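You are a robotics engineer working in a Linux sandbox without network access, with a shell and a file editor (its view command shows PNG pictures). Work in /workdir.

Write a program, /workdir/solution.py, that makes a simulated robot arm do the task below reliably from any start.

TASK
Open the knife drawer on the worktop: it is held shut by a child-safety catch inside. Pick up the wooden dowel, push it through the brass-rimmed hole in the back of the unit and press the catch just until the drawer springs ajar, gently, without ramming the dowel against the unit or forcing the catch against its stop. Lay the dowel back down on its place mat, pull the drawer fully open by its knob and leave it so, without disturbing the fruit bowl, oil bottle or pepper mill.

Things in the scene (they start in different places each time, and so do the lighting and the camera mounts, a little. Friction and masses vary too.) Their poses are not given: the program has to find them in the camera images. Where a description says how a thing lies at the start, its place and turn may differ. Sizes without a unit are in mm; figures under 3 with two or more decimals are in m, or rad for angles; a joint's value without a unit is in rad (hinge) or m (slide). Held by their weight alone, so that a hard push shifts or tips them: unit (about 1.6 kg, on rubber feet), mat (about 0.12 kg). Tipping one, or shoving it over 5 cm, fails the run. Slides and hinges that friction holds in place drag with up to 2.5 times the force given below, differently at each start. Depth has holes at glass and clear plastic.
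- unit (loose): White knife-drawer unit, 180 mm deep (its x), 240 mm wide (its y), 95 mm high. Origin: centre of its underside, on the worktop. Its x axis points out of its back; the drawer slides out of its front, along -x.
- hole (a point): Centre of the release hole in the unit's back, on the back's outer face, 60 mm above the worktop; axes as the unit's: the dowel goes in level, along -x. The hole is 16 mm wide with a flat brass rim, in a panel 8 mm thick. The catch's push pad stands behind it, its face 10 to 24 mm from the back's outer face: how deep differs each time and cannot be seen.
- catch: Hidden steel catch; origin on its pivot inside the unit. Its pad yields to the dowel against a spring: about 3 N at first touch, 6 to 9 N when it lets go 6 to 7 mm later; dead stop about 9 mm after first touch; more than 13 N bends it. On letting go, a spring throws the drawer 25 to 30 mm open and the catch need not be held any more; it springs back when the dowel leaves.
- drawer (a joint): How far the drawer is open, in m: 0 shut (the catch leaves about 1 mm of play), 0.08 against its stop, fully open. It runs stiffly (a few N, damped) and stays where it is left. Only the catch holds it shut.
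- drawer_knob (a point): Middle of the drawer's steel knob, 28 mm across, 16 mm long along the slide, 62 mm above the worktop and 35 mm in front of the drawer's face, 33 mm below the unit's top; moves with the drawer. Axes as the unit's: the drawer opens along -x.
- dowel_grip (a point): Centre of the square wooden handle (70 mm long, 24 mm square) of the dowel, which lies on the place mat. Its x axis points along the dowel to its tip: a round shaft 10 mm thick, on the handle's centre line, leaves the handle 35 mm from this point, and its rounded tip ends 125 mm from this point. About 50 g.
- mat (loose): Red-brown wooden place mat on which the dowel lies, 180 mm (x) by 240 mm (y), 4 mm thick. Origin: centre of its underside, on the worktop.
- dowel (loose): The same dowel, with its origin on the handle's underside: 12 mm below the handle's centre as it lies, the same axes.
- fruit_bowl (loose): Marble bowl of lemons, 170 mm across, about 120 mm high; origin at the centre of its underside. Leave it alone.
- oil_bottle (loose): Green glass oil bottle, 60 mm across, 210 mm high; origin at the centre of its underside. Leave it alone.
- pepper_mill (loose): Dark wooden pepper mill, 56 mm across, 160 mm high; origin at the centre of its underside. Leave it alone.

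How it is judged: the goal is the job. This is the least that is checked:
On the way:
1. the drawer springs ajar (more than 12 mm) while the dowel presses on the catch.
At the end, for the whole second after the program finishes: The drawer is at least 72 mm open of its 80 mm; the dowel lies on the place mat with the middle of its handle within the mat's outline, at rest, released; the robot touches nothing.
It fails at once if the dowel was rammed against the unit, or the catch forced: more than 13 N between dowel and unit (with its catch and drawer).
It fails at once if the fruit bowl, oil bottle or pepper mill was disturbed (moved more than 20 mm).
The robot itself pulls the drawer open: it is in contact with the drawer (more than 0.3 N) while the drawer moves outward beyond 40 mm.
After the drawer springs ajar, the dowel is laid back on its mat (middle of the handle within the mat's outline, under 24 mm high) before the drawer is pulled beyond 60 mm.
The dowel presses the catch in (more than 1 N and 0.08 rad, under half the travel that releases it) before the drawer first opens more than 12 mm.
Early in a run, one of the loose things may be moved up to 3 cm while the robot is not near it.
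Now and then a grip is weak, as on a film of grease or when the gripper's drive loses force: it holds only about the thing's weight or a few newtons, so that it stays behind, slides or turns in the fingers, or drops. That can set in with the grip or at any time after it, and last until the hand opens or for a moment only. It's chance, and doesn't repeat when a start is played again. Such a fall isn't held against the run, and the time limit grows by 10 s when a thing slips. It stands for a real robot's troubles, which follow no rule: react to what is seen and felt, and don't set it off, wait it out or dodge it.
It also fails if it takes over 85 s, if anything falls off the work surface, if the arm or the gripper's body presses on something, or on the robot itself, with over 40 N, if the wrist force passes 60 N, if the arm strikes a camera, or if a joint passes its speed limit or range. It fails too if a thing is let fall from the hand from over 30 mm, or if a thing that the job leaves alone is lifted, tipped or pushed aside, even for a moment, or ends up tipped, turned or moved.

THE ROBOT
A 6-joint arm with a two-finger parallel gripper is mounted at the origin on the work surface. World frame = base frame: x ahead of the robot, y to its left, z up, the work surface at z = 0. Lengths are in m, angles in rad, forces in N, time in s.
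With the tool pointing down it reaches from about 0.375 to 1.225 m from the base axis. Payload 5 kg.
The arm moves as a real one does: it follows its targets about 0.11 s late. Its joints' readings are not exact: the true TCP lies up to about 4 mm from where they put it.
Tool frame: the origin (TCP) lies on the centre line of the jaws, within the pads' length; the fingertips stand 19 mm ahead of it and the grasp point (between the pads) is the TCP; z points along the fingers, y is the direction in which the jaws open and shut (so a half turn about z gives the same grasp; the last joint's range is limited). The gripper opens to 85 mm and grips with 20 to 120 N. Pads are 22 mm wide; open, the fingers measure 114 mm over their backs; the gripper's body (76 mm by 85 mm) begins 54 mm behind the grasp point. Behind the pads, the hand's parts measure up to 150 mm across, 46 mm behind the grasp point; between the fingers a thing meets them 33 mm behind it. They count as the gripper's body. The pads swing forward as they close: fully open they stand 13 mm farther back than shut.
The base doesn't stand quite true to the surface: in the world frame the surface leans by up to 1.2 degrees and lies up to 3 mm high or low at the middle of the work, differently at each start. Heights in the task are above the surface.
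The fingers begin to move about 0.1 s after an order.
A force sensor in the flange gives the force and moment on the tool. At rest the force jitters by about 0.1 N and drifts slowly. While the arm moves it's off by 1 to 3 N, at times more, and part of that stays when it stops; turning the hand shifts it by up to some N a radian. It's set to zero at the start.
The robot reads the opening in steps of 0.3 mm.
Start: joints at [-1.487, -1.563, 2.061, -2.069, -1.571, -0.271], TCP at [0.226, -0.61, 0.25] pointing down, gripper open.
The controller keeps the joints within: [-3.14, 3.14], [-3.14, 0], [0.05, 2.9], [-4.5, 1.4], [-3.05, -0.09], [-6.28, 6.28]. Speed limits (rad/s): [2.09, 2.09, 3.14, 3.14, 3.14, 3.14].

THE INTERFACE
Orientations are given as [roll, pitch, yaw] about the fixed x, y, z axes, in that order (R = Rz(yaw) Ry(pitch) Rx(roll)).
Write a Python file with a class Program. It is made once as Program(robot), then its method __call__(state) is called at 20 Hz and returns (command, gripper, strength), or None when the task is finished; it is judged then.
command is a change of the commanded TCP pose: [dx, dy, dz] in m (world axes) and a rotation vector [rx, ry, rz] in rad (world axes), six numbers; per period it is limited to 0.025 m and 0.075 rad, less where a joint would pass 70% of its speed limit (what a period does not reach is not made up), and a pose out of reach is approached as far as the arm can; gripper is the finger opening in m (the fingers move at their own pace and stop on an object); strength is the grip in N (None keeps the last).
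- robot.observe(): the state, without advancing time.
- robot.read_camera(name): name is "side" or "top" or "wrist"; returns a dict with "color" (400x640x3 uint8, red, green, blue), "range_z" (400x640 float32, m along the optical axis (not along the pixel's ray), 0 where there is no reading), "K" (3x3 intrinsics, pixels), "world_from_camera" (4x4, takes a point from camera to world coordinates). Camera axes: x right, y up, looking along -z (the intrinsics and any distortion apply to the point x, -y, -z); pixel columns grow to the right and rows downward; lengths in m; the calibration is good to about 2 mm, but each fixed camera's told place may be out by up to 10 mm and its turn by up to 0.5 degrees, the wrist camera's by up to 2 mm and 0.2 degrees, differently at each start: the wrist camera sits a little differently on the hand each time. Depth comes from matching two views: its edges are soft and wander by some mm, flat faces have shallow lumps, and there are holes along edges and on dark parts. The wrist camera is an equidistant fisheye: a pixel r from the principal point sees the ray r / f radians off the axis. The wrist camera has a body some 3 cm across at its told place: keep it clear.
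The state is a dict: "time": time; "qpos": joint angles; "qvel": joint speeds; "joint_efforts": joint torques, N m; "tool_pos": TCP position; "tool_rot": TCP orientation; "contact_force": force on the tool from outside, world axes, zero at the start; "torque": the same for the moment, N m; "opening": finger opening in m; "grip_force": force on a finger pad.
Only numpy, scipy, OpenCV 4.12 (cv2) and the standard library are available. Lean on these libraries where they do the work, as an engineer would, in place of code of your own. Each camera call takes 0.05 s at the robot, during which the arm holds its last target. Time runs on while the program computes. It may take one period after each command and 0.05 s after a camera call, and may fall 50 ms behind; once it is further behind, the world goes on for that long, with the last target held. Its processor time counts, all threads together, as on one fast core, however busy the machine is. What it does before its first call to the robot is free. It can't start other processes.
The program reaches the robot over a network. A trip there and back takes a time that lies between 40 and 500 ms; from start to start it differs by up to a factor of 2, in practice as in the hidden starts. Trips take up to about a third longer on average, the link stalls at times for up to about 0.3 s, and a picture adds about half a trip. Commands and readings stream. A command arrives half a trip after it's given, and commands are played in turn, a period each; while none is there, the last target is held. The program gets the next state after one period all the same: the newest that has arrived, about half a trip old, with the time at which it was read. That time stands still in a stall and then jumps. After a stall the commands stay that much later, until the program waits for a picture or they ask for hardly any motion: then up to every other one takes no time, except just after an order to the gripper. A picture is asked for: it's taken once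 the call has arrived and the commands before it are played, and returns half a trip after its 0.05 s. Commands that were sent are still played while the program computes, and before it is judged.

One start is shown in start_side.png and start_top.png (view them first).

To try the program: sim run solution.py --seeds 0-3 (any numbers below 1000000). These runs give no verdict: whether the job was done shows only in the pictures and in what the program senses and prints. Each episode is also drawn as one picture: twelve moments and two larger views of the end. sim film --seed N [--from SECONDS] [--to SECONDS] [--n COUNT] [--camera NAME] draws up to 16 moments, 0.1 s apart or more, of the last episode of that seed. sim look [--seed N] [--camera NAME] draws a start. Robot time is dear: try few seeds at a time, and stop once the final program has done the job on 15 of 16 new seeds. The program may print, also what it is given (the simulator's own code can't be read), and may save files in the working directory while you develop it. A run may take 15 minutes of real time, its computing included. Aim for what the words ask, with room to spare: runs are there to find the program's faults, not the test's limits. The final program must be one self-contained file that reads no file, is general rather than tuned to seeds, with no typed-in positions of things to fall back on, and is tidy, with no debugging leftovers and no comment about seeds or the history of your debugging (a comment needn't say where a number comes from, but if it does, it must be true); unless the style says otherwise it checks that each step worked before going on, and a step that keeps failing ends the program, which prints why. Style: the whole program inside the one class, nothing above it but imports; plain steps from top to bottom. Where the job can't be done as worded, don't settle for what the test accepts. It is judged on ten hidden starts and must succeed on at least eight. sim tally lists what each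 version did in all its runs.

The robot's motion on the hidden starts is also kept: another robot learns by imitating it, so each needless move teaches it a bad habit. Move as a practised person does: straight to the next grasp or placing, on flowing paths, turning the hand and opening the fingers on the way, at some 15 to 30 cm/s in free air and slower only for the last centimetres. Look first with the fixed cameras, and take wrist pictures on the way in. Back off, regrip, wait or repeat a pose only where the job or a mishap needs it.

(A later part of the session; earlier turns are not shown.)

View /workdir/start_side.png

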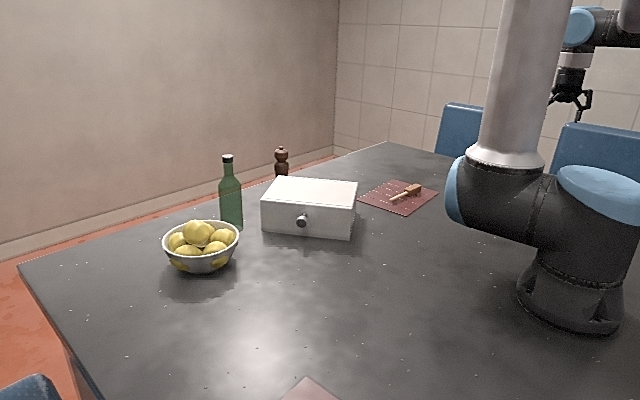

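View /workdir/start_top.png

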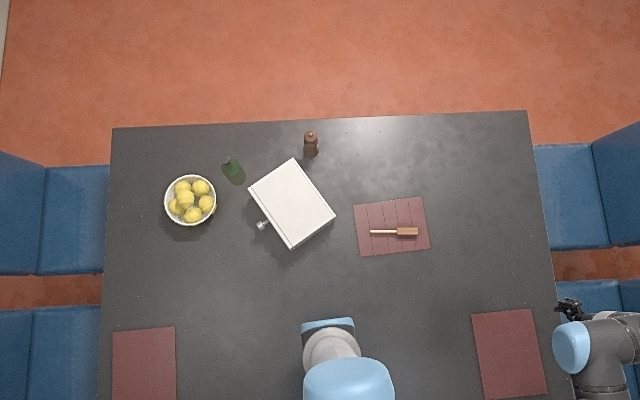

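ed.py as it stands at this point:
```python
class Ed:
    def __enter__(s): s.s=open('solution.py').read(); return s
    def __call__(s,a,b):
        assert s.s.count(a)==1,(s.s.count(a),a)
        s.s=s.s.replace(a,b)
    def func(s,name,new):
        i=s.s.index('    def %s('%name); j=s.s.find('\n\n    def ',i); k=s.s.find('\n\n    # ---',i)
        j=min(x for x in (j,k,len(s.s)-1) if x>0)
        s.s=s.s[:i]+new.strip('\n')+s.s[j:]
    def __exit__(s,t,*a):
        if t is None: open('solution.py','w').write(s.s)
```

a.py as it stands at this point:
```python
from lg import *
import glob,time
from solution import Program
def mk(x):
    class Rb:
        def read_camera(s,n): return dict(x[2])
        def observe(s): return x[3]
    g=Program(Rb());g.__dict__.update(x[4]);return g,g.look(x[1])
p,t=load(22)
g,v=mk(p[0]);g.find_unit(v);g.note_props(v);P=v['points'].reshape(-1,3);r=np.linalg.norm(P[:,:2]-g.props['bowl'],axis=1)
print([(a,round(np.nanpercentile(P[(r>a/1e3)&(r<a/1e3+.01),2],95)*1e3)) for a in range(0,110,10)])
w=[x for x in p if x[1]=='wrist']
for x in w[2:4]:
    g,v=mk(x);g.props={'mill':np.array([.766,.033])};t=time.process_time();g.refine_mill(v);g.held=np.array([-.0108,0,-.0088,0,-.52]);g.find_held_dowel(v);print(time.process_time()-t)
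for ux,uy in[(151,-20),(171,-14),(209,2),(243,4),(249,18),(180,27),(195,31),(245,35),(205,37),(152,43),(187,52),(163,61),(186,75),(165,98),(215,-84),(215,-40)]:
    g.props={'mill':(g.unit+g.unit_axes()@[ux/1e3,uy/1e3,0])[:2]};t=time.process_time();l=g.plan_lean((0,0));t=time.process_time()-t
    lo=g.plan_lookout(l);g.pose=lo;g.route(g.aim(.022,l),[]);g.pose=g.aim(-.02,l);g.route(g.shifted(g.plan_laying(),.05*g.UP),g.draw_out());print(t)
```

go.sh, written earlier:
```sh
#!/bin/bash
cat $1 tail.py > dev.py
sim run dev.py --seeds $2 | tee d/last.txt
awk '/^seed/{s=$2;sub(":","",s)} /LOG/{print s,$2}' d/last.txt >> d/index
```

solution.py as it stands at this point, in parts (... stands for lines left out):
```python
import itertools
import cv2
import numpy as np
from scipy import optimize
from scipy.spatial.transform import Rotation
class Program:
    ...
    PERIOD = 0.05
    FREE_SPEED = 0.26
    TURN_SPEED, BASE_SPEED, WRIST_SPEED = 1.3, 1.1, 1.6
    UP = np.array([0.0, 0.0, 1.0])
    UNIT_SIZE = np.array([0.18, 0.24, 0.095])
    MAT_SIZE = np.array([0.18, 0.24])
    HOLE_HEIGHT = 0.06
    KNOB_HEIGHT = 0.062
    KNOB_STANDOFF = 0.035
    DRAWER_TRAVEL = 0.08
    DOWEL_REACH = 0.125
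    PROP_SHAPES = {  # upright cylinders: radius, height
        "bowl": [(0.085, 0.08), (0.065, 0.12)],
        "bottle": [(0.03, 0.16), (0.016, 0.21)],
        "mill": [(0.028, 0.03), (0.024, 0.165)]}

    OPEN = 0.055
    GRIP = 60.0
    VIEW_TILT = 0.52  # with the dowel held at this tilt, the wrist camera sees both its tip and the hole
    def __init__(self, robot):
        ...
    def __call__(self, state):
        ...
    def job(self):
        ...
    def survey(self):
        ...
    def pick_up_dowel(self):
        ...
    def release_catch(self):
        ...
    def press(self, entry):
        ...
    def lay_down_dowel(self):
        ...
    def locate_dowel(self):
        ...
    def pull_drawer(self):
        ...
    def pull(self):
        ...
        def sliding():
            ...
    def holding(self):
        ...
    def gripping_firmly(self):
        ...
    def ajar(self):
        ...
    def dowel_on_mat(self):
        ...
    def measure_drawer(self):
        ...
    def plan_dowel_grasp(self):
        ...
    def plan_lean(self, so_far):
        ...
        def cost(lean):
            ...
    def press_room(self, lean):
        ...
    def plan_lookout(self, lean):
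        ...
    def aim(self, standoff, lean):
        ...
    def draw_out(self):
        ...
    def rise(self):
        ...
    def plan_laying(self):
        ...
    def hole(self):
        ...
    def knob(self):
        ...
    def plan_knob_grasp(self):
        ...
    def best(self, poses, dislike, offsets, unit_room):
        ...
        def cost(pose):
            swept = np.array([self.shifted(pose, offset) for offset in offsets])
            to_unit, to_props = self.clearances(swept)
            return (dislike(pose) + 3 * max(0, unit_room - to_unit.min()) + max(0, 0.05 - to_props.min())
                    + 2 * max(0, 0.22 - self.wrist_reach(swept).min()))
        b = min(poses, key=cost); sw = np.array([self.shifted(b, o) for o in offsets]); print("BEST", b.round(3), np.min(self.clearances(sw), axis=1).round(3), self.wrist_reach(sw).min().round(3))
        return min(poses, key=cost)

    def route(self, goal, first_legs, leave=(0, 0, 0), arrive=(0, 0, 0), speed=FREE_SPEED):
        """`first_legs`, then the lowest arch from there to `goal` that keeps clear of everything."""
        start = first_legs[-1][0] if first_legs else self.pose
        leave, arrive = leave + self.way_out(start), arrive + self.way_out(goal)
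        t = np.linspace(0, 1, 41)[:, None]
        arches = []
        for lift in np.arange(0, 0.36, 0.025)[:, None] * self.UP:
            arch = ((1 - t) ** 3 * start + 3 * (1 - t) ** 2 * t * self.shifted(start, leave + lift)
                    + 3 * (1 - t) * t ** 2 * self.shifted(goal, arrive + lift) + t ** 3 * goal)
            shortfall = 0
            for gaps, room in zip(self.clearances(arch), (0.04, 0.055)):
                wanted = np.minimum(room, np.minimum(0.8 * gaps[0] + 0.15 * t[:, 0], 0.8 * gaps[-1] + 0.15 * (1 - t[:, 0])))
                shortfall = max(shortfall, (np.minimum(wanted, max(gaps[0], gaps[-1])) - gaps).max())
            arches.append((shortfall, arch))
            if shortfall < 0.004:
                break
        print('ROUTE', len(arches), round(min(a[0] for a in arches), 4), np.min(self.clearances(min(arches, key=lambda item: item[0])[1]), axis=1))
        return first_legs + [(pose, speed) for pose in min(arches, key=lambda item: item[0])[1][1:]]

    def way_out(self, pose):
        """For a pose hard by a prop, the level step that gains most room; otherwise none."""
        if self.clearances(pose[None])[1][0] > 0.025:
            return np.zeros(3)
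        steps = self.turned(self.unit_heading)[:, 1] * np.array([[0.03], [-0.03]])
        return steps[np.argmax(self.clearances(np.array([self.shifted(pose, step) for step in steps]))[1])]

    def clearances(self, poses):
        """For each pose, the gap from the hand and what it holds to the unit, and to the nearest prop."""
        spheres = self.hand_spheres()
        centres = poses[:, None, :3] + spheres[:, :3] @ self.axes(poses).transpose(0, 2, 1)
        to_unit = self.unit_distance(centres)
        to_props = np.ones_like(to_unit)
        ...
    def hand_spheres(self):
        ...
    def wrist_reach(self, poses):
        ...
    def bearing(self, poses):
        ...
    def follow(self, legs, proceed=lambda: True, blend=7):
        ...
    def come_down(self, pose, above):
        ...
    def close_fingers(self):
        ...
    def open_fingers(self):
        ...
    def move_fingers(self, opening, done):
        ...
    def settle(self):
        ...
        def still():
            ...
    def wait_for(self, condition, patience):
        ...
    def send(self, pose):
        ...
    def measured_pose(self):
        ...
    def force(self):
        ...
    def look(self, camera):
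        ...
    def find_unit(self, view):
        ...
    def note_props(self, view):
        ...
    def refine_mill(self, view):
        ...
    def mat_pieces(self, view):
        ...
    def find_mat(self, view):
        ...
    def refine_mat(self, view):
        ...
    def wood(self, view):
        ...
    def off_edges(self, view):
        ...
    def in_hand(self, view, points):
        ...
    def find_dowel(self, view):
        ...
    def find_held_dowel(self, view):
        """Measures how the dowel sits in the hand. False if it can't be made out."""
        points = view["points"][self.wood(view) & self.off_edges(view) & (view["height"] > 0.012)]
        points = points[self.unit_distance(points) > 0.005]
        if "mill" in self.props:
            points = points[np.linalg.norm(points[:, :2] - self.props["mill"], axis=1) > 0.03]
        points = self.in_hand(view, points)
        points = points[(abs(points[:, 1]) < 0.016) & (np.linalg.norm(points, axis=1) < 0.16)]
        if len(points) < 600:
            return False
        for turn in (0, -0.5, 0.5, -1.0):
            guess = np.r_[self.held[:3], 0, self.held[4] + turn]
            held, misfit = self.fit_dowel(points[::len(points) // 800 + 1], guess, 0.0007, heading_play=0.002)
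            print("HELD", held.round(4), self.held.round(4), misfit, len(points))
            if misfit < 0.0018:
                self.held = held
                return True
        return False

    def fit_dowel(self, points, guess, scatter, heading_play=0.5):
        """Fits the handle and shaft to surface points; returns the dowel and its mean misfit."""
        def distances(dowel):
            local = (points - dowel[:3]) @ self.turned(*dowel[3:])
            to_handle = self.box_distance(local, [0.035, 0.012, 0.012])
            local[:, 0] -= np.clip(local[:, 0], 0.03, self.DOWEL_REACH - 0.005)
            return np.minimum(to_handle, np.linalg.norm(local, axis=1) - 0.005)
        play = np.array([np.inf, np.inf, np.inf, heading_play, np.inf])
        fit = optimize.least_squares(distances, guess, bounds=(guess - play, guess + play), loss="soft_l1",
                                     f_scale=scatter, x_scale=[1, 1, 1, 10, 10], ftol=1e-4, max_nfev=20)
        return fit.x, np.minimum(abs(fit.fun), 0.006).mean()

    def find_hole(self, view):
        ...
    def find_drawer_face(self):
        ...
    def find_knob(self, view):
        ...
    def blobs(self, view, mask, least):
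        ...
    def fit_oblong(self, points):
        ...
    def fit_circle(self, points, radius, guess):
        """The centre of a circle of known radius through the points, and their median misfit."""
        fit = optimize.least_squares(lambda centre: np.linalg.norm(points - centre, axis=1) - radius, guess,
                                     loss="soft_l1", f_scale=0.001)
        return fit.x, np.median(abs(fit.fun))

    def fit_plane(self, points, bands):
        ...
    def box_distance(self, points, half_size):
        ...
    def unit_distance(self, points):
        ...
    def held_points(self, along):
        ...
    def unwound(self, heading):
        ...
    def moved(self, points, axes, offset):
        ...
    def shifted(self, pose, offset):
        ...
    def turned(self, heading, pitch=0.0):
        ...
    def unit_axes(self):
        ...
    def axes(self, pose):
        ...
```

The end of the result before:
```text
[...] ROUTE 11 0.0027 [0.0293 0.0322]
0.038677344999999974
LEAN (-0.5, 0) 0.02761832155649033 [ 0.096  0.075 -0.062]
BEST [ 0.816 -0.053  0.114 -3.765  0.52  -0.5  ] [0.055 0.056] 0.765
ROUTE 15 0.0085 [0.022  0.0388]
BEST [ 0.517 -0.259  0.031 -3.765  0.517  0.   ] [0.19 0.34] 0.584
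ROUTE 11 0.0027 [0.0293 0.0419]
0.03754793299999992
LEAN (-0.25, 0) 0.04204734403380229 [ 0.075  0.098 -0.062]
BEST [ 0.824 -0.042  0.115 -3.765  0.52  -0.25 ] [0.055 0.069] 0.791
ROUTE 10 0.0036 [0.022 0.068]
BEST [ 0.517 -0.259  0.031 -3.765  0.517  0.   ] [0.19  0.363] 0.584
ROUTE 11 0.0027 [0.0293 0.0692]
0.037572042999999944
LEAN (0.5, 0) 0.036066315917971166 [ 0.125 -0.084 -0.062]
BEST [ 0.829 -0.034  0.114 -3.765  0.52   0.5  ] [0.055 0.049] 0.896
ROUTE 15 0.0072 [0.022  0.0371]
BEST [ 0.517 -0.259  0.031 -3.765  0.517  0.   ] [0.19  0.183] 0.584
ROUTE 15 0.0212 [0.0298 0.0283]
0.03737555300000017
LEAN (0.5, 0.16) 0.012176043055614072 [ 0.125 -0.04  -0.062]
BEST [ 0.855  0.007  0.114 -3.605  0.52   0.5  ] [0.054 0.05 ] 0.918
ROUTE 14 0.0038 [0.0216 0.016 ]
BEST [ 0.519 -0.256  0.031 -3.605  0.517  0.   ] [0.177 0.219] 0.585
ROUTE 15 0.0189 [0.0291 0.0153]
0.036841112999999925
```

```bash
cd /workdir; python3 - <<'E'
from ed import Ed
with Ed() as rep:
  rep.func('route','''
    def route(self, goal, first_legs, leave=(0, 0, 0), arrive=(0, 0, 0), speed=FREE_SPEED):
        """`first_legs`, then the lowest arch from there to `goal` that keeps clear of everything."""
        start = first_legs[-1][0] if first_legs else self.pose
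        leave, arrive = leave + self.way_out(start), arrive + self.way_out(goal)
        t = np.linspace(0, 1, 41)[:, None]
        arches = []
        for lift in np.arange(0, 0.36, 0.025):
            arch = ((1 - t) ** 3 * start + 3 * (1 - t) ** 2 * t * self.shifted(start, leave + lift * self.UP)
                    + 3 * (1 - t) * t ** 2 * self.shifted(goal, arrive + lift * self.UP) + t ** 3 * goal)
            shortfall = self.shortfall(arch)
            arches.append((shortfall + 0.04 * lift, arch))
            if shortfall < 0.001:
                break
        arch = min(arches, key=lambda item: item[0])[1]
        print('ROUTE', np.argmin([a[0] for a in arches]), round(self.shortfall(arch), 4), np.min(self.clearances(arch), axis=1), arch[:, 2].max().round(3))
        return first_legs + [(pose, speed) for pose in arch[1:]]

    def shortfall(self, path):
        """How much room a path lacks at its worst. Near its ends it need not have more than they do."""
        from_ends = np.linalg.norm(path[:, None, :3] - path[[0, -1], :3], axis=-1)
        lack = 0
        for gaps, room in zip(self.clearances(path), (0.025 if self.rim_seen else 0.05, 0.055)):
            wanted = (0.85 * gaps[[0, -1]] + 0.25 * np.maximum(from_ends - 0.07, 0)).min(axis=1)
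            lack = max(lack, (np.minimum(wanted, room) - gaps).max())
        return lack
''')
  rep('''loss="soft_l1",
                                     f_scale=scatter''','''loss="cauchy",
                                     f_scale=scatter''')
  rep('''            held, misfit = self.fit_dowel(points[::len(points) // 800 + 1], guess, 0.0007, heading_play=0.002)
            print("HELD", held.round(4), self.held.round(4), misfit, len(points))
            if misfit < 0.0018:
                self.held = held
''','''            held, misfit = self.fit_dowel(points[::len(points) // 800 + 1], guess, 0.001, heading_play=0.002)
            local = (points - held[:3]) @ self.turned(*held[3:])
            shaft = local[np.hypot(local[:, 1], local[:, 2]) < 0.0065, 0]
            if misfit < 0.0018 and len(shaft) > 300:
                end = np.percentile(shaft, 99.5) + 0.002
                held[:3] += (end - self.DOWEL_REACH) * self.turned(*held[3:])[:, 0]
                print("HELD", held.round(4), round(end, 4), round(misfit, 5), len(points), len(shaft))
                self.held = held
''')
  rep('"bowl": [(0.085, 0.08), (0.065, 0.12)]','"bowl": [(0.085, 0.08), (0.055, 0.12)]')
E
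cat >> a.py <<'E'
print('---')
for s in (3,4,5,6,28,20,32,18,23):
    p,t=load(s)
    for x in [x for x in p if x[1]=='wrist' and isinstance(x[4].get('held'),np.ndarray)][1:3]:
        g,v=mk(x);g.find_held_dowel(v)
E
OMP_NUM_THREADS=1 python3 a.py | sed 's/np.float64//g' | grep -v -e BEST -e '^0'
```

```text
UNIT [0.5908 0.1184 0.    ] 2.5056948995675237 [0.1818 0.24  ] 39 0
[(0, 114), (10, 113), (20, 109), (30, 95), (40, 78), (50, 75), (60, 72), (70, 66), (80, 60), (90, 42), (100, 19)]
MILL [0.7764 0.0412] [0.766 0.033] 0.0011520483624865435 408
HELD [-0.0145 -0.0004 -0.0074  0.002  -0.5166] 0.1213 0.001 8183 1870
MILL [0.7764 0.0408] [0.766 0.033] 0.0012730346219939868 415
HELD [-0.0136 -0.0004 -0.0079  0.002  -0.5149] 0.123 0.00087 7939 1896
LEAN (0, 0.23) -0.005175604479566491 [ 0.061 -0.02  -0.062]
ROUTE 0 0 [0.0212 0.0056] 0.116
ROUTE 14 0.0083 [0.0284 0.0033] 0.341
LEAN (0.75, 0.29) -0.005963693620003929 [ 0.081 -0.014 -0.062]
ROUTE 0 0 [0.0207 0.0088] 0.112
ROUTE 14 0.0106 [0.0276 0.0063] 0.339
LEAN (-0.75, -0.29) -0.006833815339842161 [ 0.119  0.002 -0.062]
ROUTE 0 0.0004 [ 0.0207 -0.0026] 0.112
ROUTE 5 0.0 [ 0.0245 -0.    ] 0.17
LEAN (-0.75, -0.29) 0.004867235874568231 [ 0.153  0.004 -0.062]
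ROUTE 0 0 [0.0207 0.0063] 0.112
ROUTE 5 0 [0.0245 0.0049] 0.17
LEAN (-0.75, -0.23) 0.011475948020956809 [ 0.159  0.018 -0.062]
ROUTE 0 0 [0.0212 0.0136] 0.112
ROUTE 5 0 [0.0252 0.0116] 0.17
LEAN (-0.75, -0.29) 0.008775179846176508 [ 0.09   0.027 -0.062]
ROUTE 0 0 [0.0207 0.0238] 0.112
ROUTE 5 0 [0.0245 0.0239] 0.17
LEAN (-0.75, -0.23) 0.011096572938581278 [ 0.105  0.031 -0.062]
ROUTE 0 0 [0.0212 0.0209] 0.112
ROUTE 5 0 [0.0252 0.0248] 0.17
LEAN (-0.5, -0.16) 0.012364039755806472 [ 0.155  0.035 -0.062]
ROUTE 0 0 [0.0216 0.0135] 0.114
ROUTE 5 0 [0.0258 0.0128] 0.171
LEAN (-0.75, -0.16) 0.011523886039053532 [ 0.115  0.037 -0.062]
ROUTE 0 0 [0.0216 0.0166] 0.112
ROUTE 5 0 [0.0258 0.0193] 0.17
LEAN (-0.5, -0.16) 0.0125534458637848 [ 0.062  0.043 -0.062]
ROUTE 0 0 [0.0216 0.0241] 0.114
ROUTE 5 0 [0.0258 0.024 ] 0.171
LEAN (-0.5, -0.08) 0.012682314437873602 [ 0.097  0.052 -0.062]
ROUTE 0 0 [0.0219 0.0264] 0.114
ROUTE 5 0 [0.0263 0.0304] 0.171
LEAN (-0.5, 0) 0.013965910165487854 [ 0.073  0.061 -0.062]
ROUTE 0 0 [0.022 0.032] 0.114
ROUTE 5 0 [0.0264 0.0322] 0.171
LEAN (-0.5, 0) 0.027587874971026802 [ 0.096  0.075 -0.062]
ROUTE 0 0 [0.022  0.0383] 0.114
ROUTE 5 0 [0.0264 0.0419] 0.171
LEAN (-0.25, 0) 0.041254901286070796 [ 0.075  0.098 -0.062]
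ROUTE 0 0 [0.022  0.0669] 0.115
ROUTE 5 0 [0.0264 0.0692] 0.172
LEAN (0.5, 0) 0.036194253028241745 [ 0.125 -0.084 -0.062]
ROUTE 0 0 [0.022  0.0368] 0.114
ROUTE 14 0.0168 [0.0298 0.0279] 0.34
LEAN (0.5, 0.16) 0.01233214593656733 [ 0.125 -0.04  -0.062]
ROUTE 0 0 [0.0216 0.0153] 0.114
ROUTE 14 0.0118 [0.0291 0.0146] 0.34
---
HELD [-0.0125 -0.0003 -0.008  -0.0001 -0.522 ] 0.1234 0.00083 7951 1827
HELD [-0.0129 -0.     -0.0077 -0.002  -0.5217] 0.1228 0.00087 7941 1767
HELD [-0.014  -0.     -0.0073 -0.002  -0.527 ] 0.1228 0.00084 7687 1800
HELD [-0.0141 -0.     -0.0073 -0.002  -0.5263] 0.1227 0.00068 7381 1802
HELD [-0.0111 -0.001  -0.0085  0.002  -0.5168] 0.1244 0.00082 7712 1884
HELD [-0.0121 -0.0008 -0.008   0.0001 -0.5159] 0.1234 0.00086 7774 1847
HELD [-0.0143 -0.0006 -0.0072 -0.0019 -0.5147] 0.1212 0.00068 7784 1845
HELD [-0.0144 -0.0006 -0.0072 -0.002  -0.5139] 0.1218 0.00068 7863 1910
HELD [-0.0115  0.0005 -0.0096 -0.002  -0.4037] 0.1233 0.00084 8442 2214
HELD [-0.0117  0.0006 -0.0096 -0.002  -0.4032] 0.1229 0.00085 8505 2227
HELD [-0.0131 -0.0002 -0.0081 -0.002  -0.5375] 0.1229 0.00082 7802 1806
HELD [-0.0134 -0.0002 -0.008   0.0001 -0.5372] 0.1228 0.00092 7974 1777
HELD [-0.0152 -0.     -0.0112 -0.002  -0.5231] 0.1243 0.0008 7339 1748
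HELD [-0.0151  0.0001 -0.0067 -0.002  -0.5214] 0.1212 0.00072 7711 1899
HELD [-0.0134 -0.0006 -0.0074 -0.002  -0.5218] 0.1222 0.0007 7980 1846
HELD [-0.0132 -0.0006 -0.0074 -0.002  -0.5217] 0.123 0.00054 7906 1840
HELD [-0.0145 -0.0002 -0.0068 -0.002  -0.5186] 0.1218 0.00083 8062 1847
HELD [-0.0146 -0.0001 -0.0067 -0.0019 -0.5191] 0.1213 0.00073 7941 1866
```

```bash
cd /workdir; python3 - <<'E'
from ed import Ed
with Ed() as rep:
  rep("99.5) + 0.002","99.5) + 0.004  # the rounded end is lost with the edges")
  rep('''        for lift in np.arange(0, 0.36, 0.025):
            arch = ((1 - t) ** 3 * start + 3 * (1 - t) ** 2 * t * self.shifted(start, leave + lift * self.UP)
                    + 3 * (1 - t) * t ** 2 * self.shifted(goal, arrive + lift * self.UP) + t ** 3 * goal)
            shortfall = self.shortfall(arch)
            arches.append((shortfall + 0.04 * lift, arch))
''','''        for bulge, way in itertools.product(np.arange(0, 0.36, 0.025), (self.UP, self.unit_axes()[:, 0])):
            arch = ((1 - t) ** 3 * start + 3 * (1 - t) ** 2 * t * self.shifted(start, leave + bulge * way)
                    + 3 * (1 - t) * t ** 2 * self.shifted(goal, arrive + bulge * way) + t ** 3 * goal)
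            shortfall = self.shortfall(arch)
            arches.append((shortfall + 0.04 * bulge, arch))
''')
  rep('then the lowest arch from there to `goal` that keeps clear of everything.','then the flattest arch from there to `goal`, over or behind the unit, that has room.')
E
sed -i 's/\/bin\/bash/\/usr\/bin\/env bash/' go.sh
./go.sh solution.py 22,291,124,297,243,197 ; grep -v -e LOG -e printed -e drawn -e SETTLE -e DOWEL d/last.txt | cut -c1-150; sim tally | tail -2
```

```text
seed 22: ran (32.38 s, 0.13 s of it while the program computed)
  peaks (forces smoothed over 0.04 s; joint_speed as a share of its limit): {'wrist_N': 8.79, 'joint_speed': 0.54}
    UNIT [0.5908 0.1184 0.    ] 2.5056948995675237 [0.1818 0.24  ] 39 0
    BEST [ 0.448 -0.191  0.028 -3.243  0.52   0.   ] [0.128 0.225] 0.484
    ROUTE 0 0 [0.1544 0.266 ] 0.244
    BEST [ 0.45  -0.184  0.029 -3.235  0.52   0.   ] [0.121 0.218] 0.483
    UNIT [0.5896 0.1174 0.    ] 2.5325982194785315 [0.1818 0.2425] 47 0
    LEAN (-0.75, -0.23) 0.010955639192958447 [ 0.1033  0.0318 -0.06  ]
    BEST [ 0.756 -0.096  0.11  -3.981  0.52  -0.75 ] [0.054 0.056] 0.663
    ROUTE 7 0 [0.0472 0.0552] 0.11
    The grip on the dowel has given way.
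    BEST [ 0.523 -0.248  0.03  -3.27   0.52   0.   ] [0.153 0.24 ] 0.578
    ROUTE 0 0 [0.1177 0.2225] 0.085
    HELD [-0.0127 -0.0002 -0.0082 -0.002  -0.516 ] 0.1239 0.00076 8143 1879
    BEST [ 0.521 -0.249  0.031 -3.27   0.516  0.   ] [0.154 0.243] 0.576
    UNIT [0.6083 0.1079 0.    ] 2.5634567330824702 [0.1837 0.2397] 37 0
    BEST [ 0.519 -0.248  0.029 -3.265  0.52   0.   ] [0.146 0.241] 0.574
    UNIT [0.6073 0.1068 0.    ] 2.5164112600569206 [0.1819 0.2393] 35 0
    LEAN (-0.75, -0.23) 0.010684221890485911 [ 0.083   0.0353 -0.06  ]
    BEST [ 0.77  -0.109  0.11  -3.997  0.52  -0.75 ] [0.054 0.055] 0.678
    ROUTE 5 0 [0.0524 0.0543] 0.11
    The grip on the dowel has given way.
    BEST [ 0.523 -0.25   0.031 -3.295  0.52   0.   ] [0.148 0.247] 0.58
    ROUTE 0 0 [0.1483 0.2527] 0.085
    HELD [-0.0153 -0.0005 -0.009   0.0012 -0.5161] 0.1218 0.00101 7761 1851
    BEST [ 0.519 -0.248  0.033 -3.295  0.516  0.   ] [0.147 0.247] 0.575
    UNIT [0.6081 0.1077 0.    ] 2.5246924260455494 [0.1823 0.2397] 39 0
    BEST [ 0.521 -0.247  0.029 -3.285  0.52   0.   ] [0.143 0.242] 0.577
    UNIT [0.609  0.1072 0.    ] 2.518019409881165 [0.1807 0.2438] 35 0
    LEAN (-0.75, -0.29) 0.01234704607570342 [ 0.0832  0.0318 -0.06  ]
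    BEST [ 0.764 -0.115  0.11  -4.055  0.52  -0.75 ] [0.053 0.055] 0.66
    ROUTE 5 0 [0.0511 0.0548] 0.11
    The grip on the dowel has given way.
    BEST [ 0.523 -0.248  0.031 -3.317  0.52   0.   ] [0.148 0.246] 0.581
    ROUTE 0 0 [0.1488 0.2523] 0.085
    HELD [-0.0148 -0.0003 -0.0103 -0.0005 -0.5164] 0.1222 0.00097 7669 1811
    BEST [ 0.522 -0.251  0.034 -3.317  0.516  0.   ] [0.151 0.25 ] 0.579
    UNIT [0.6083 0.1075 0.    ] 2.5386309451378333 [0.1825 0.2428] 37 0
    BEST [ 0.523 -0.25   0.029 -3.312  0.52   0.   ] [0.147 0.248] 0.581
    UNIT [0.6085 0.1051 0.    ] 2.5382909260456574 [0.1809 0.2413] 42 0
    LEAN (-0.75, -0.29) 0.00999212820990816 [ 0.0808  0.0295 -0.06  ]
    BEST [ 0.768 -0.113  0.11  -4.035  0.52  -0.75 ] [0.053 0.052] 0.668
    ROUTE 5 0 [0.05   0.0519] 0.11
    HOLE [0.6852 0.0626 0.062 ] 0.8609221577644348 0.0 0.019406980463473028 0.0022281143096344446 -0.0034731967548358297
    MILL [0.7767 0.0405] [0.7659 0.0325] 0.0014649158781404933 410
    HELD [-0.0119 -0.0002 -0.0084 -0.0013 -0.5157] 0.1238 0.00076 7861 1952
    LEAN (-0.75, -0.23) 0.01140724429855738 [ 0.0873  0.0354 -0.062 ]
    ROUTE 0 0 [0.0212 0.0264] 0.11
    HOLE [0.685  0.0621 0.0615] 0.8875010013580322 0.0 -0.00010864854111157563 0.005677692262362085 -0.00033427117944622716
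    MILL [0.7763 0.0407] [0.7767 0.0405] 0.0014200230259466158 413
    HELD [-0.0115  0.0001 -0.0088 -0.002  -0.5135] 0.1256 0.0008 7903 1913
    TOUCH 0.023493396134559617 0.023925129263813787 0.02743567994442703 [ 3.153  -1.0132  0.445 ] [0.3634 0.2483 0.3123]
    STEP 0.0065 0.0057 [ 5.2233 -0.7578  0.1382] 0.00013640523
    STEP 0.007 0.00617 [ 6.1944 -0.8825  0.8566] 0.00032553077
    STEP 0.0075 0.00685 [ 5.3019 -0.5635  0.9305] 0.010912888
    BEST [ 0.516 -0.265  0.031 -3.994  0.514  0.   ] [0.21  0.317] 0.578
    ROUTE 5 0 [0.0283 0.0268] 0.088
    HELD [-0.0119 -0.0001 -0.0085 -0.0012 -0.5148] 0.1244 0.00082 7926 1866
    BEST [ 0.518 -0.26   0.031 -3.994  0.515  0.   ] [0.205 0.312] 0.579
    BEST [ 0.489  0.203  0.068 -3.764  0.     0.   ] [0.024 0.121] 0.351
    ROUTE 0 0.0004 [0.0246 0.152 ] 0.155
    KNOB -0.004230647576121547 [-0.0016 -0.0028] 0.00046036401232446393 6282 649
    PULL 0.0007999999999999677 [3.5 2.3 2.8 2.4 2.4 2.4 7.1 7.1]
    Done: the dowel is on its mat and the drawer is 79 mm open.
seed 291: ran (24.07 s, 0.14 s of it while the program computed)
  peaks (forces smoothed over 0.04 s; joint_speed as a share of its limit): {'wrist_N': 10.96, 'joint_speed': 0.54}
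    UNIT [0.5405 0.1501 0.    ] 2.49435748991192 [0.1764 0.2375] 37 0
    BEST [ 0.351 -0.365  0.026 -3.587  0.52   0.   ] [0.339 0.423] 0.502
    ROUTE 0 0 [0.3492 0.4307] 0.249
    BEST [ 0.352 -0.353  0.029 -3.569  0.52   0.   ] [0.326 0.41 ] 0.494
    UNIT [0.5243 0.1311 0.    ] 2.5189207567521024 [0.1785 0.2331] 35 0
    LEAN (-0.75, -0.23) 0.013229229597382559 [ 0.1498  0.023  -0.06  ]
    BEST [ 0.688 -0.084  0.11  -3.994  0.52  -0.75 ] [0.054 0.049] 0.592
    ROUTE 5 0 [0.0535 0.0487] 0.11
    HOLE [0.5972 0.0886 0.064 ] 0.8667299151420593 0.0 0.009571989578670208 0.020166275886522644 -0.006718746044507839
    MILL [0.738  0.0199] [0.7326 0.0099] 0.0014299801338751687 415
    HELD [-0.0139  0.0017 -0.0077 -0.002  -0.5154] 0.1227 0.00073 7785 1937
    LEAN (-0.75, -0.23) 0.01796365438550047 [ 0.1542  0.0278 -0.064 ]
    ROUTE 0 0 [0.0212 0.0188] 0.11
    HOLE [0.597  0.0887 0.063 ] 0.9132199287414551 0.0 -0.001356757096416844 0.020712837363150362 -0.0006439953676310216
    MILL [0.7373 0.0198] [0.738  0.0199] 0.0013499736024866794 429
    HELD [-0.014   0.0015 -0.0078  0.0005 -0.5133] 0.1241 0.00065 7758 1957
    TOUCH 0.02167329177158156 0.02215135010764848 0.02424999999999997 [ 3.4634 -0.5063 -0.1431] [0.2499 0.261  0.3125]
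    STEP 0.0065 0.00556 [ 5.0566 -0.5209  0.5425] -5.1930547e-06
    STEP 0.007 0.00627 [ 4.8489 -0.8081  1.    ] 0.0006560162
    STEP 0.0075 0.00679 [ 5.1406 -0.656   0.4279] 0.0030823648
    STEP 0.008 0.00729 [ 5.2879 -1.0958  0.3472] 0.0247178
    BEST [ 0.413 -0.296  0.031 -4.002  0.513  0.   ] [0.27  0.363] 0.508
    ROUTE 3 0 [0.0283 0.0173] 0.089
    HELD [-0.0136  0.0012 -0.0079  0.0019 -0.5153] 0.1243 0.00069 7772 1942
    BEST [ 0.406 -0.3    0.031 -4.002  0.515  0.   ] [0.276 0.371] 0.507
    BEST [ 0.402  0.231  0.069 -3.772  0.     0.   ] [0.024 0.143] 0.289
    ROUTE 0 0 [0.0285 0.1728] 0.157
    KNOB -0.003908748249337804 [-0.0026 -0.0013] 0.0003990926504188752 6234 647
    PULL 0.0008000000000000266 [ 8.6  7.9  7.3  7.3  7.7  7.5  7.5  7.3 11.2 11.2]
    Done: the dowel is on its mat and the drawer is 79 mm open.
seed 124: ran (26.32 s, 0.15 s of it while the program computed)
  peaks (forces smoothed over 0.04 s; joint_speed as a share of its limit): {'wrist_N': 9.45, 'joint_speed': 0.35}
    UNIT [0.6652 0.1912 0.    ] 2.103704947642381 [0.1768 0.2408] 40 0
    BEST [ 0.541 -0.372  0.028  1.296  0.52   0.   ] [0.407 0.436] 0.577
    ROUTE 0 0 [0.4114 0.4404] 0.249
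    BEST [ 0.528 -0.364  0.028  1.324  0.52   0.   ] [0.402 0.434] 0.566
    UNIT [0.6511 0.1654 0.    ] 2.0966839229025505 [0.1755 0.2419] 47 0
    LEAN (-0.25, -0.08) 0.013315018254410557 [ 0.0711  0.0553 -0.06  ]
    BEST [ 0.751 -0.082  0.113  2.017  0.52  -0.25 ] [0.055 0.052] 0.657
    ROUTE 0 0 [0.055  0.0522] 0.113
    The grip on the dowel has given way.
    BEST [ 0.575 -0.351  0.029  1.38   0.52   0.   ] [0.26  0.311] 0.599
    ROUTE 0 0 [0.2519 0.3133] 0.083
    HELD [-0.0123 -0.0007 -0.0076  0.0017 -0.5135] 0.1239 0.00088 8361 1951
    BEST [ 0.58  -0.348  0.028  1.38   0.514  0.   ] [0.26  0.308] 0.6
    UNIT [0.6502 0.1661 0.    ] 2.1273860423714743 [0.1776 0.2433] 43 0
    BEST [ 0.581 -0.348  0.028  1.375  0.52   0.   ] [0.352 0.398] 0.601
    UNIT [0.6497 0.1656 0.    ] 2.11762129591859 [0.1758 0.2423] 39 0
    LEAN (-0.5, -0.08) 0.013076440232650349 [ 0.0734  0.0531 -0.06  ]
    BEST [ 0.752 -0.081  0.111  2.038  0.52  -0.5  ] [0.055 0.05 ] 0.62
    ROUTE 0 0 [0.055  0.0504] 0.111
    HOLE [0.6821 0.097  0.061 ] 0.7930766940116882 0.0 -0.006583518194419604 0.018776909222735727 -0.015140917632438432
    MILL [0.7702 0.0605] [0.7801 0.0536] 0.0012874422323525883 424
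    HELD [-0.0127 -0.0002 -0.0079 -0.002  -0.5147] 0.125 0.00092 8215 1990
    LEAN (-0.75, 0) 0.011615561397833086 [ 0.0773  0.0557 -0.061 ]
    ROUTE 0 0 [0.022  0.0268] 0.111
    HOLE [0.6826 0.0963 0.061 ] 0.8643646836280823 0.0 0.0013348416858780928 0.015826364280857944 0.0003119832087337278
    MILL [0.7701 0.0601] [0.7702 0.0605] 0.0015726223771792818 404
    HELD [-0.0122  0.     -0.0081 -0.002  -0.5132] 0.1253 0.00095 8237 1970
    TOUCH 0.017875891427309238 0.018428042111011463 0.020430430124829178 [ 3.236  -0.0665 -0.0148] [0.3639 0.3187 0.304 ]
    STEP 0.0065 0.00562 [ 5.5493 -0.5698  0.5197] -8.173287e-05
    STEP 0.007 0.0063 [5.3625 0.0582 0.3744] 0.00022682548
    STEP 0.0075 0.00688 [ 5.5949 -0.3284  0.4868] 0.017469585
    BEST [ 0.597 -0.346  0.029  2.123  0.513  0.   ] [0.281 0.354] 0.685
    ROUTE 0 0 [0.03  0.027] 0.086
    HELD [-0.0124 -0.0001 -0.008  -0.0013 -0.5129] 0.1257 0.00097 8285 1913
    BEST [ 0.59  -0.35   0.029  2.123  0.513  0.   ] [0.287 0.362] 0.682
    BEST [ 0.555  0.302  0.067  2.123  0.    -0.2  ] [0.02 0.02] 0.433
    ROUTE 0 0 [0.0265 0.0874] 0.153
    KNOB -0.0007964409938460079 [-0.0033 -0.0029] 0.0004047596451031872 6345 629
    PULL 0.0008000000000000296 [ 1.2 -0.   1.  -0.4 -0.1 -0.8 -0.4 -0.3  3.7  3.7]
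    Done: the dowel is on its mat and the drawer is 79 mm open.
seed 297: ran (26.68 s, 0.14 s of it while the program computed)
  peaks (forces smoothed over 0.04 s; joint_speed as a share of its limit): {'wrist_N': 12.45, 'joint_speed': 0.54}
    UNIT [0.6333 0.1294 0.    ] 2.0584986203761266 [0.1807 0.2415] 47 0
    BEST [ 0.447 -0.255  0.029 -1.713  0.52   0.   ] [0.159 0.233] 0.334
    ROUTE 0 0 [0.2108 0.2729] 0.248
    BEST [ 0.455 -0.253  0.028 -1.703  0.52   0.   ] [0.154 0.226] 0.34
    UNIT [0.6245 0.1094 0.    ] 2.071013713155277 [0.1805 0.2422] 46 0
    LEAN (0, 0) 0.016090501185196778 [ 0.0481  0.0552 -0.06  ]
    BEST [ 0.725 -0.138  0.113 -4.212  0.52   0.   ] [0.055 0.057] 0.704
    ROUTE 0 0 [0.0546 0.057 ] 0.113
    The grip on the dowel has given way.
    BEST [ 0.469 -0.297  0.028 -1.813  0.52   0.   ] [0.157 0.222] 0.382
    ROUTE 0 0 [0.1389 0.2046] 0.083
    The dowel has slipped from the hand.
    UNIT [0.624  0.1072 0.    ] 2.0644819443972073 [0.1791 0.2411] 50 0
    BEST [ 0.468 -0.249  0.028 -1.802  0.52   0.   ] [0.128 0.199] 0.364
    ROUTE 0 0 [0.1721 0.2276] 0.125
    BEST [ 0.468 -0.249  0.028 -1.805  0.52   0.   ] [0.127 0.198] 0.365
    UNIT [0.6244 0.1088 0.    ] 2.048379540340207 [0.1781 0.2436] 48 0
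    LEAN (0, 0) 0.021461777565515674 [ 0.0467  0.061  -0.06  ]
    BEST [ 0.728 -0.136  0.113 -4.235  0.52   0.   ] [0.055 0.053] 0.704
    ROUTE 0 0 [0.0549 0.0531] 0.113
    HOLE [0.6745 0.0327 0.0655] 0.9144761562347412 0.0 -0.01310914352370544 0.009139626197484693 0.00017104255600915348
    MILL [0.7533 0.0174] [0.7414 0.0155] 0.0012598394240730115 423
    HELD [-0.0117  0.0015 -0.0088 -0.002  -0.5293] 0.1245 0.00105 8417 1827
    LEAN (0, 0) 0.018622603938351783 [ 0.0507  0.0623 -0.0655]
    ROUTE 0 0 [0.022  0.0338] 0.113
    HOLE [0.6744 0.033  0.065 ] 0.9196129441261292 0.0 -0.0018329470109464494 0.008799738670521133 -0.0007573044476185512
    MILL [0.7533 0.0175] [0.7533 0.0174] 0.0012055537869192067 414
    HELD [-0.0114  0.0015 -0.0088 -0.002  -0.5311] 0.1252 0.00107 8331 1810
    TOUCH 0.016386188718613096 0.016794371824634113 0.01884999999999999 [ 4.0664 -0.6743  0.8222] [0.2746 0.3088 0.3279]
    STEP 0.0065 0.00575 [ 5.4454 -1.2884  0.6692] 0.00028606504
    STEP 0.007 0.00628 [ 5.6892 -0.8337  1.0795] 0.0010296106
    STEP 0.0075 0.0068 [ 5.6283 -1.4007  0.3068] 0.023900993
    BEST [ 0.467 -0.342  0.029 -4.22   0.531  0.   ] [0.263 0.39 ] 0.579
    ROUTE 0 0 [0.03   0.0332] 0.088
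    HELD [-0.0118  0.0018 -0.0086 -0.002  -0.5303] 0.1246 0.00123 8615 1810
    BEST [ 0.469 -0.337  0.031 -4.22   0.53   0.   ] [0.259 0.385] 0.577
    BEST [ 0.56   0.245  0.071 -4.22   0.    -0.2  ] [0.02  0.053] 0.41
    ROUTE 0 0 [0.0272 0.1205] 0.157
    KNOB -0.002770958221927175 [-0.0049 -0.0037] 0.0004297199239223729 6228 644
    PULL 0.0007999999999999824 [-0.5 -2.1 -2.4 -2.2 -2.1 -2.2 -2.   1.4  1.4]
    Done: the dowel is on its mat and the drawer is 79 mm open.
seed 243: ran (25.98 s, 0.05 s of it while the program computed)
  peaks (forces smoothed over 0.04 s; joint_speed as a share of its limit): {'wrist_N': 7.91, 'joint_speed': 0.49}
    UNIT [0.572  0.1804 0.    ] 2.791121586241747 [0.1778 0.241 ] 38 0
    BEST [ 0.507 -0.276  0.026 -1.575  0.52   0.   ] [0.194 0.208] 0.383
    ROUTE 0 0 [0.2569 0.2504] 0.265
    BEST [ 0.514 -0.276  0.034 -1.584  0.52   0.   ] [0.196 0.204] 0.392
    UNIT [0.574  0.1826 0.    ] 2.7748263693218247 [0.1805 0.2375] 38 0
    LEAN (0.5, 0) 0.03917390953353889 [ 0.1205 -0.0871 -0.06  ]
    BEST [ 0.824  0.093  0.111 -3.508  0.52   0.5  ] [0.055 0.053] 0.891
    ROUTE 28 0.0054 [0.0552 0.0457] 0.355
    HOLE [0.6792 0.1749 0.0645] 0.8965168595314026 0.0 0.007128006178362232 0.00041402573722048794 0.010243843119020931
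    MILL [0.7501 0.0283] [0.7393 0.0259] 0.001377219625712793 411
    HELD [-0.0121 -0.0008 -0.0083 -0.002  -0.5279] 0.1239 0.00106 8417 1819
    ROUTE 0 0 [0.022  0.0441] 0.111
    HOLE [0.6791 0.1749 0.0655] 0.9035082459449768 0.0 0.00044654784976571585 -0.0002573286398049469 -0.0005810040893268285
    MILL [0.7498 0.0282] [0.7501 0.0283] 0.0014610264047064687 402
    HELD [-0.0117 -0.0007 -0.0086 -0.002  -0.5276] 0.1237 0.00127 8653 1842
    TOUCH 0.01965819327860149 0.02020085387164046 0.023435058797933117 [ 3.4672  0.4095 -0.3573] [0.3454 0.2567 0.2475]
    STEP 0.0065 0.00567 [ 5.7415  0.2309 -0.1689] 0.00049102306
    STEP 0.007 0.00637 [5.5658 0.2102 0.6349] -6.070733e-05
    STEP 0.0075 0.00688 [5.2933 0.0182 0.5086] 0.022815421
    BEST [ 0.499 -0.247  0.035 -3.516  0.528  0.   ] [0.27  0.268] 0.565
    ROUTE 29 0 [0.03   0.0622] 0.092
    HELD [-0.0119 -0.0007 -0.0083 -0.002  -0.5276] 0.1244 0.00126 8814 1853
    BEST [ 0.492 -0.24   0.037 -3.516  0.528  0.   ] [0.265 0.267] 0.555
    BEST [ 0.454  0.263  0.072 -3.516  0.     0.   ] [0.024 0.113] 0.341
    ROUTE 0 0 [0.0301 0.1418] 0.16
    KNOB -0.0020224721477759347 [-0.0035 -0.002 ] 0.0004379015275256786 6019 640
    PULL 0.0008000000000000113 [ 8.1  7.8  7.7  7.4  7.6  8.3  7.9 11.8 11.8]
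    Done: the dowel is on its mat and the drawer is 80 mm open.
seed 197: ran (23.66 s, 0.14 s of it while the program computed)
  peaks (forces smoothed over 0.04 s; joint_speed as a share of its limit): {'wrist_N': 8.41, 'joint_speed': 0.36}
    UNIT [0.6549 0.1784 0.    ] 1.9737737788522407 [0.1763 0.2379] 44 0
    BEST [ 0.527 -0.447  0.028  0.781  0.52   0.   ] [0.464 0.52 ] 0.553
    ROUTE 0 0 [0.464 0.527] 0.239
    BEST [ 0.539 -0.439  0.03   0.788  0.52   0.   ] [0.454 0.507] 0.555
    UNIT [0.669  0.1905 0.    ] 2.005799955436125 [0.1782 0.2399] 43 0
    LEAN (-0.5, -0.08) 0.01410676040790219 [ 0.0805  0.055  -0.06  ]
    BEST [ 0.743 -0.066  0.111  1.926  0.52  -0.5  ] [0.055 0.053] 0.583
    ROUTE 0 0 [0.055  0.0525] 0.111
    HOLE [0.7167 0.114  0.062 ] 0.8833109140396118 0.0 0.02992580182579485 0.005824732002885793 -0.001313889057122535
    MILL [0.8074 0.0628] [0.7907 0.0591] 0.0013213503963422808 409
    HELD [-0.0128  0.0005 -0.0081 -0.002  -0.5146] 0.1241 0.00086 7868 1924
    LEAN (-0.5, 0) 0.015387892295546334 [ 0.0828  0.0632 -0.062 ]
    ROUTE 0 0 [0.022  0.0344] 0.111
    HOLE [0.7163 0.1137 0.0615] 0.9015977382659912 0.0 -0.001033007140414373 0.005623906960251425 -0.000373404139910078
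    MILL [0.807  0.0628] [0.8074 0.0628] 0.0013557798518919594 414
    HELD [-0.0127  0.0003 -0.0082  0.0007 -0.5141] 0.1249 0.00089 7971 1934
    TOUCH 0.013981112123417261 0.014395261393411539 0.016449999999999975 [ 3.6858 -0.2085  0.1789] [0.2646 0.3388 0.2793]
    STEP 0.0065 0.00577 [ 5.3285 -0.4294  1.5425] 0.00020500273
    STEP 0.007 0.00639 [ 5.0312 -0.3394  1.2417] 0.019588627
    BEST [ 0.584 -0.447  0.032  1.977  0.514  0.   ] [0.41  0.454] 0.731
    ROUTE 0 0 [0.03   0.0342] 0.089
    HELD [-0.0124  0.0005 -0.0084 -0.002  -0.5149] 0.1245 0.00088 7834 1914
    BEST [ 0.573 -0.451  0.032  1.977  0.515  0.   ] [0.416 0.463] 0.726
    BEST [0.621 0.336 0.068 1.977 0.    0.   ] [0.024 0.004] 0.564
    ROUTE 0 0 [0.0295 0.0787] 0.155
    KNOB -0.0021187863903337975 [-0.0046 -0.0035] 0.0004353698463667507 5877 605
    PULL 0.0007999999999999759 [5.4 4.3 5.5 5.  4.6 4.8 4.  8.4 8.4]
    Done: the dowel is on its mat and the drawer is 79 mm open.
6 run
version 6, dev.py: 6 runs, on seeds 22,124,197,243,291,297; peak wrist force 12 N, highest fall 0 mm, largest shift of a thing to be left alone 0 mm
The program as it stands hasn't run.
```

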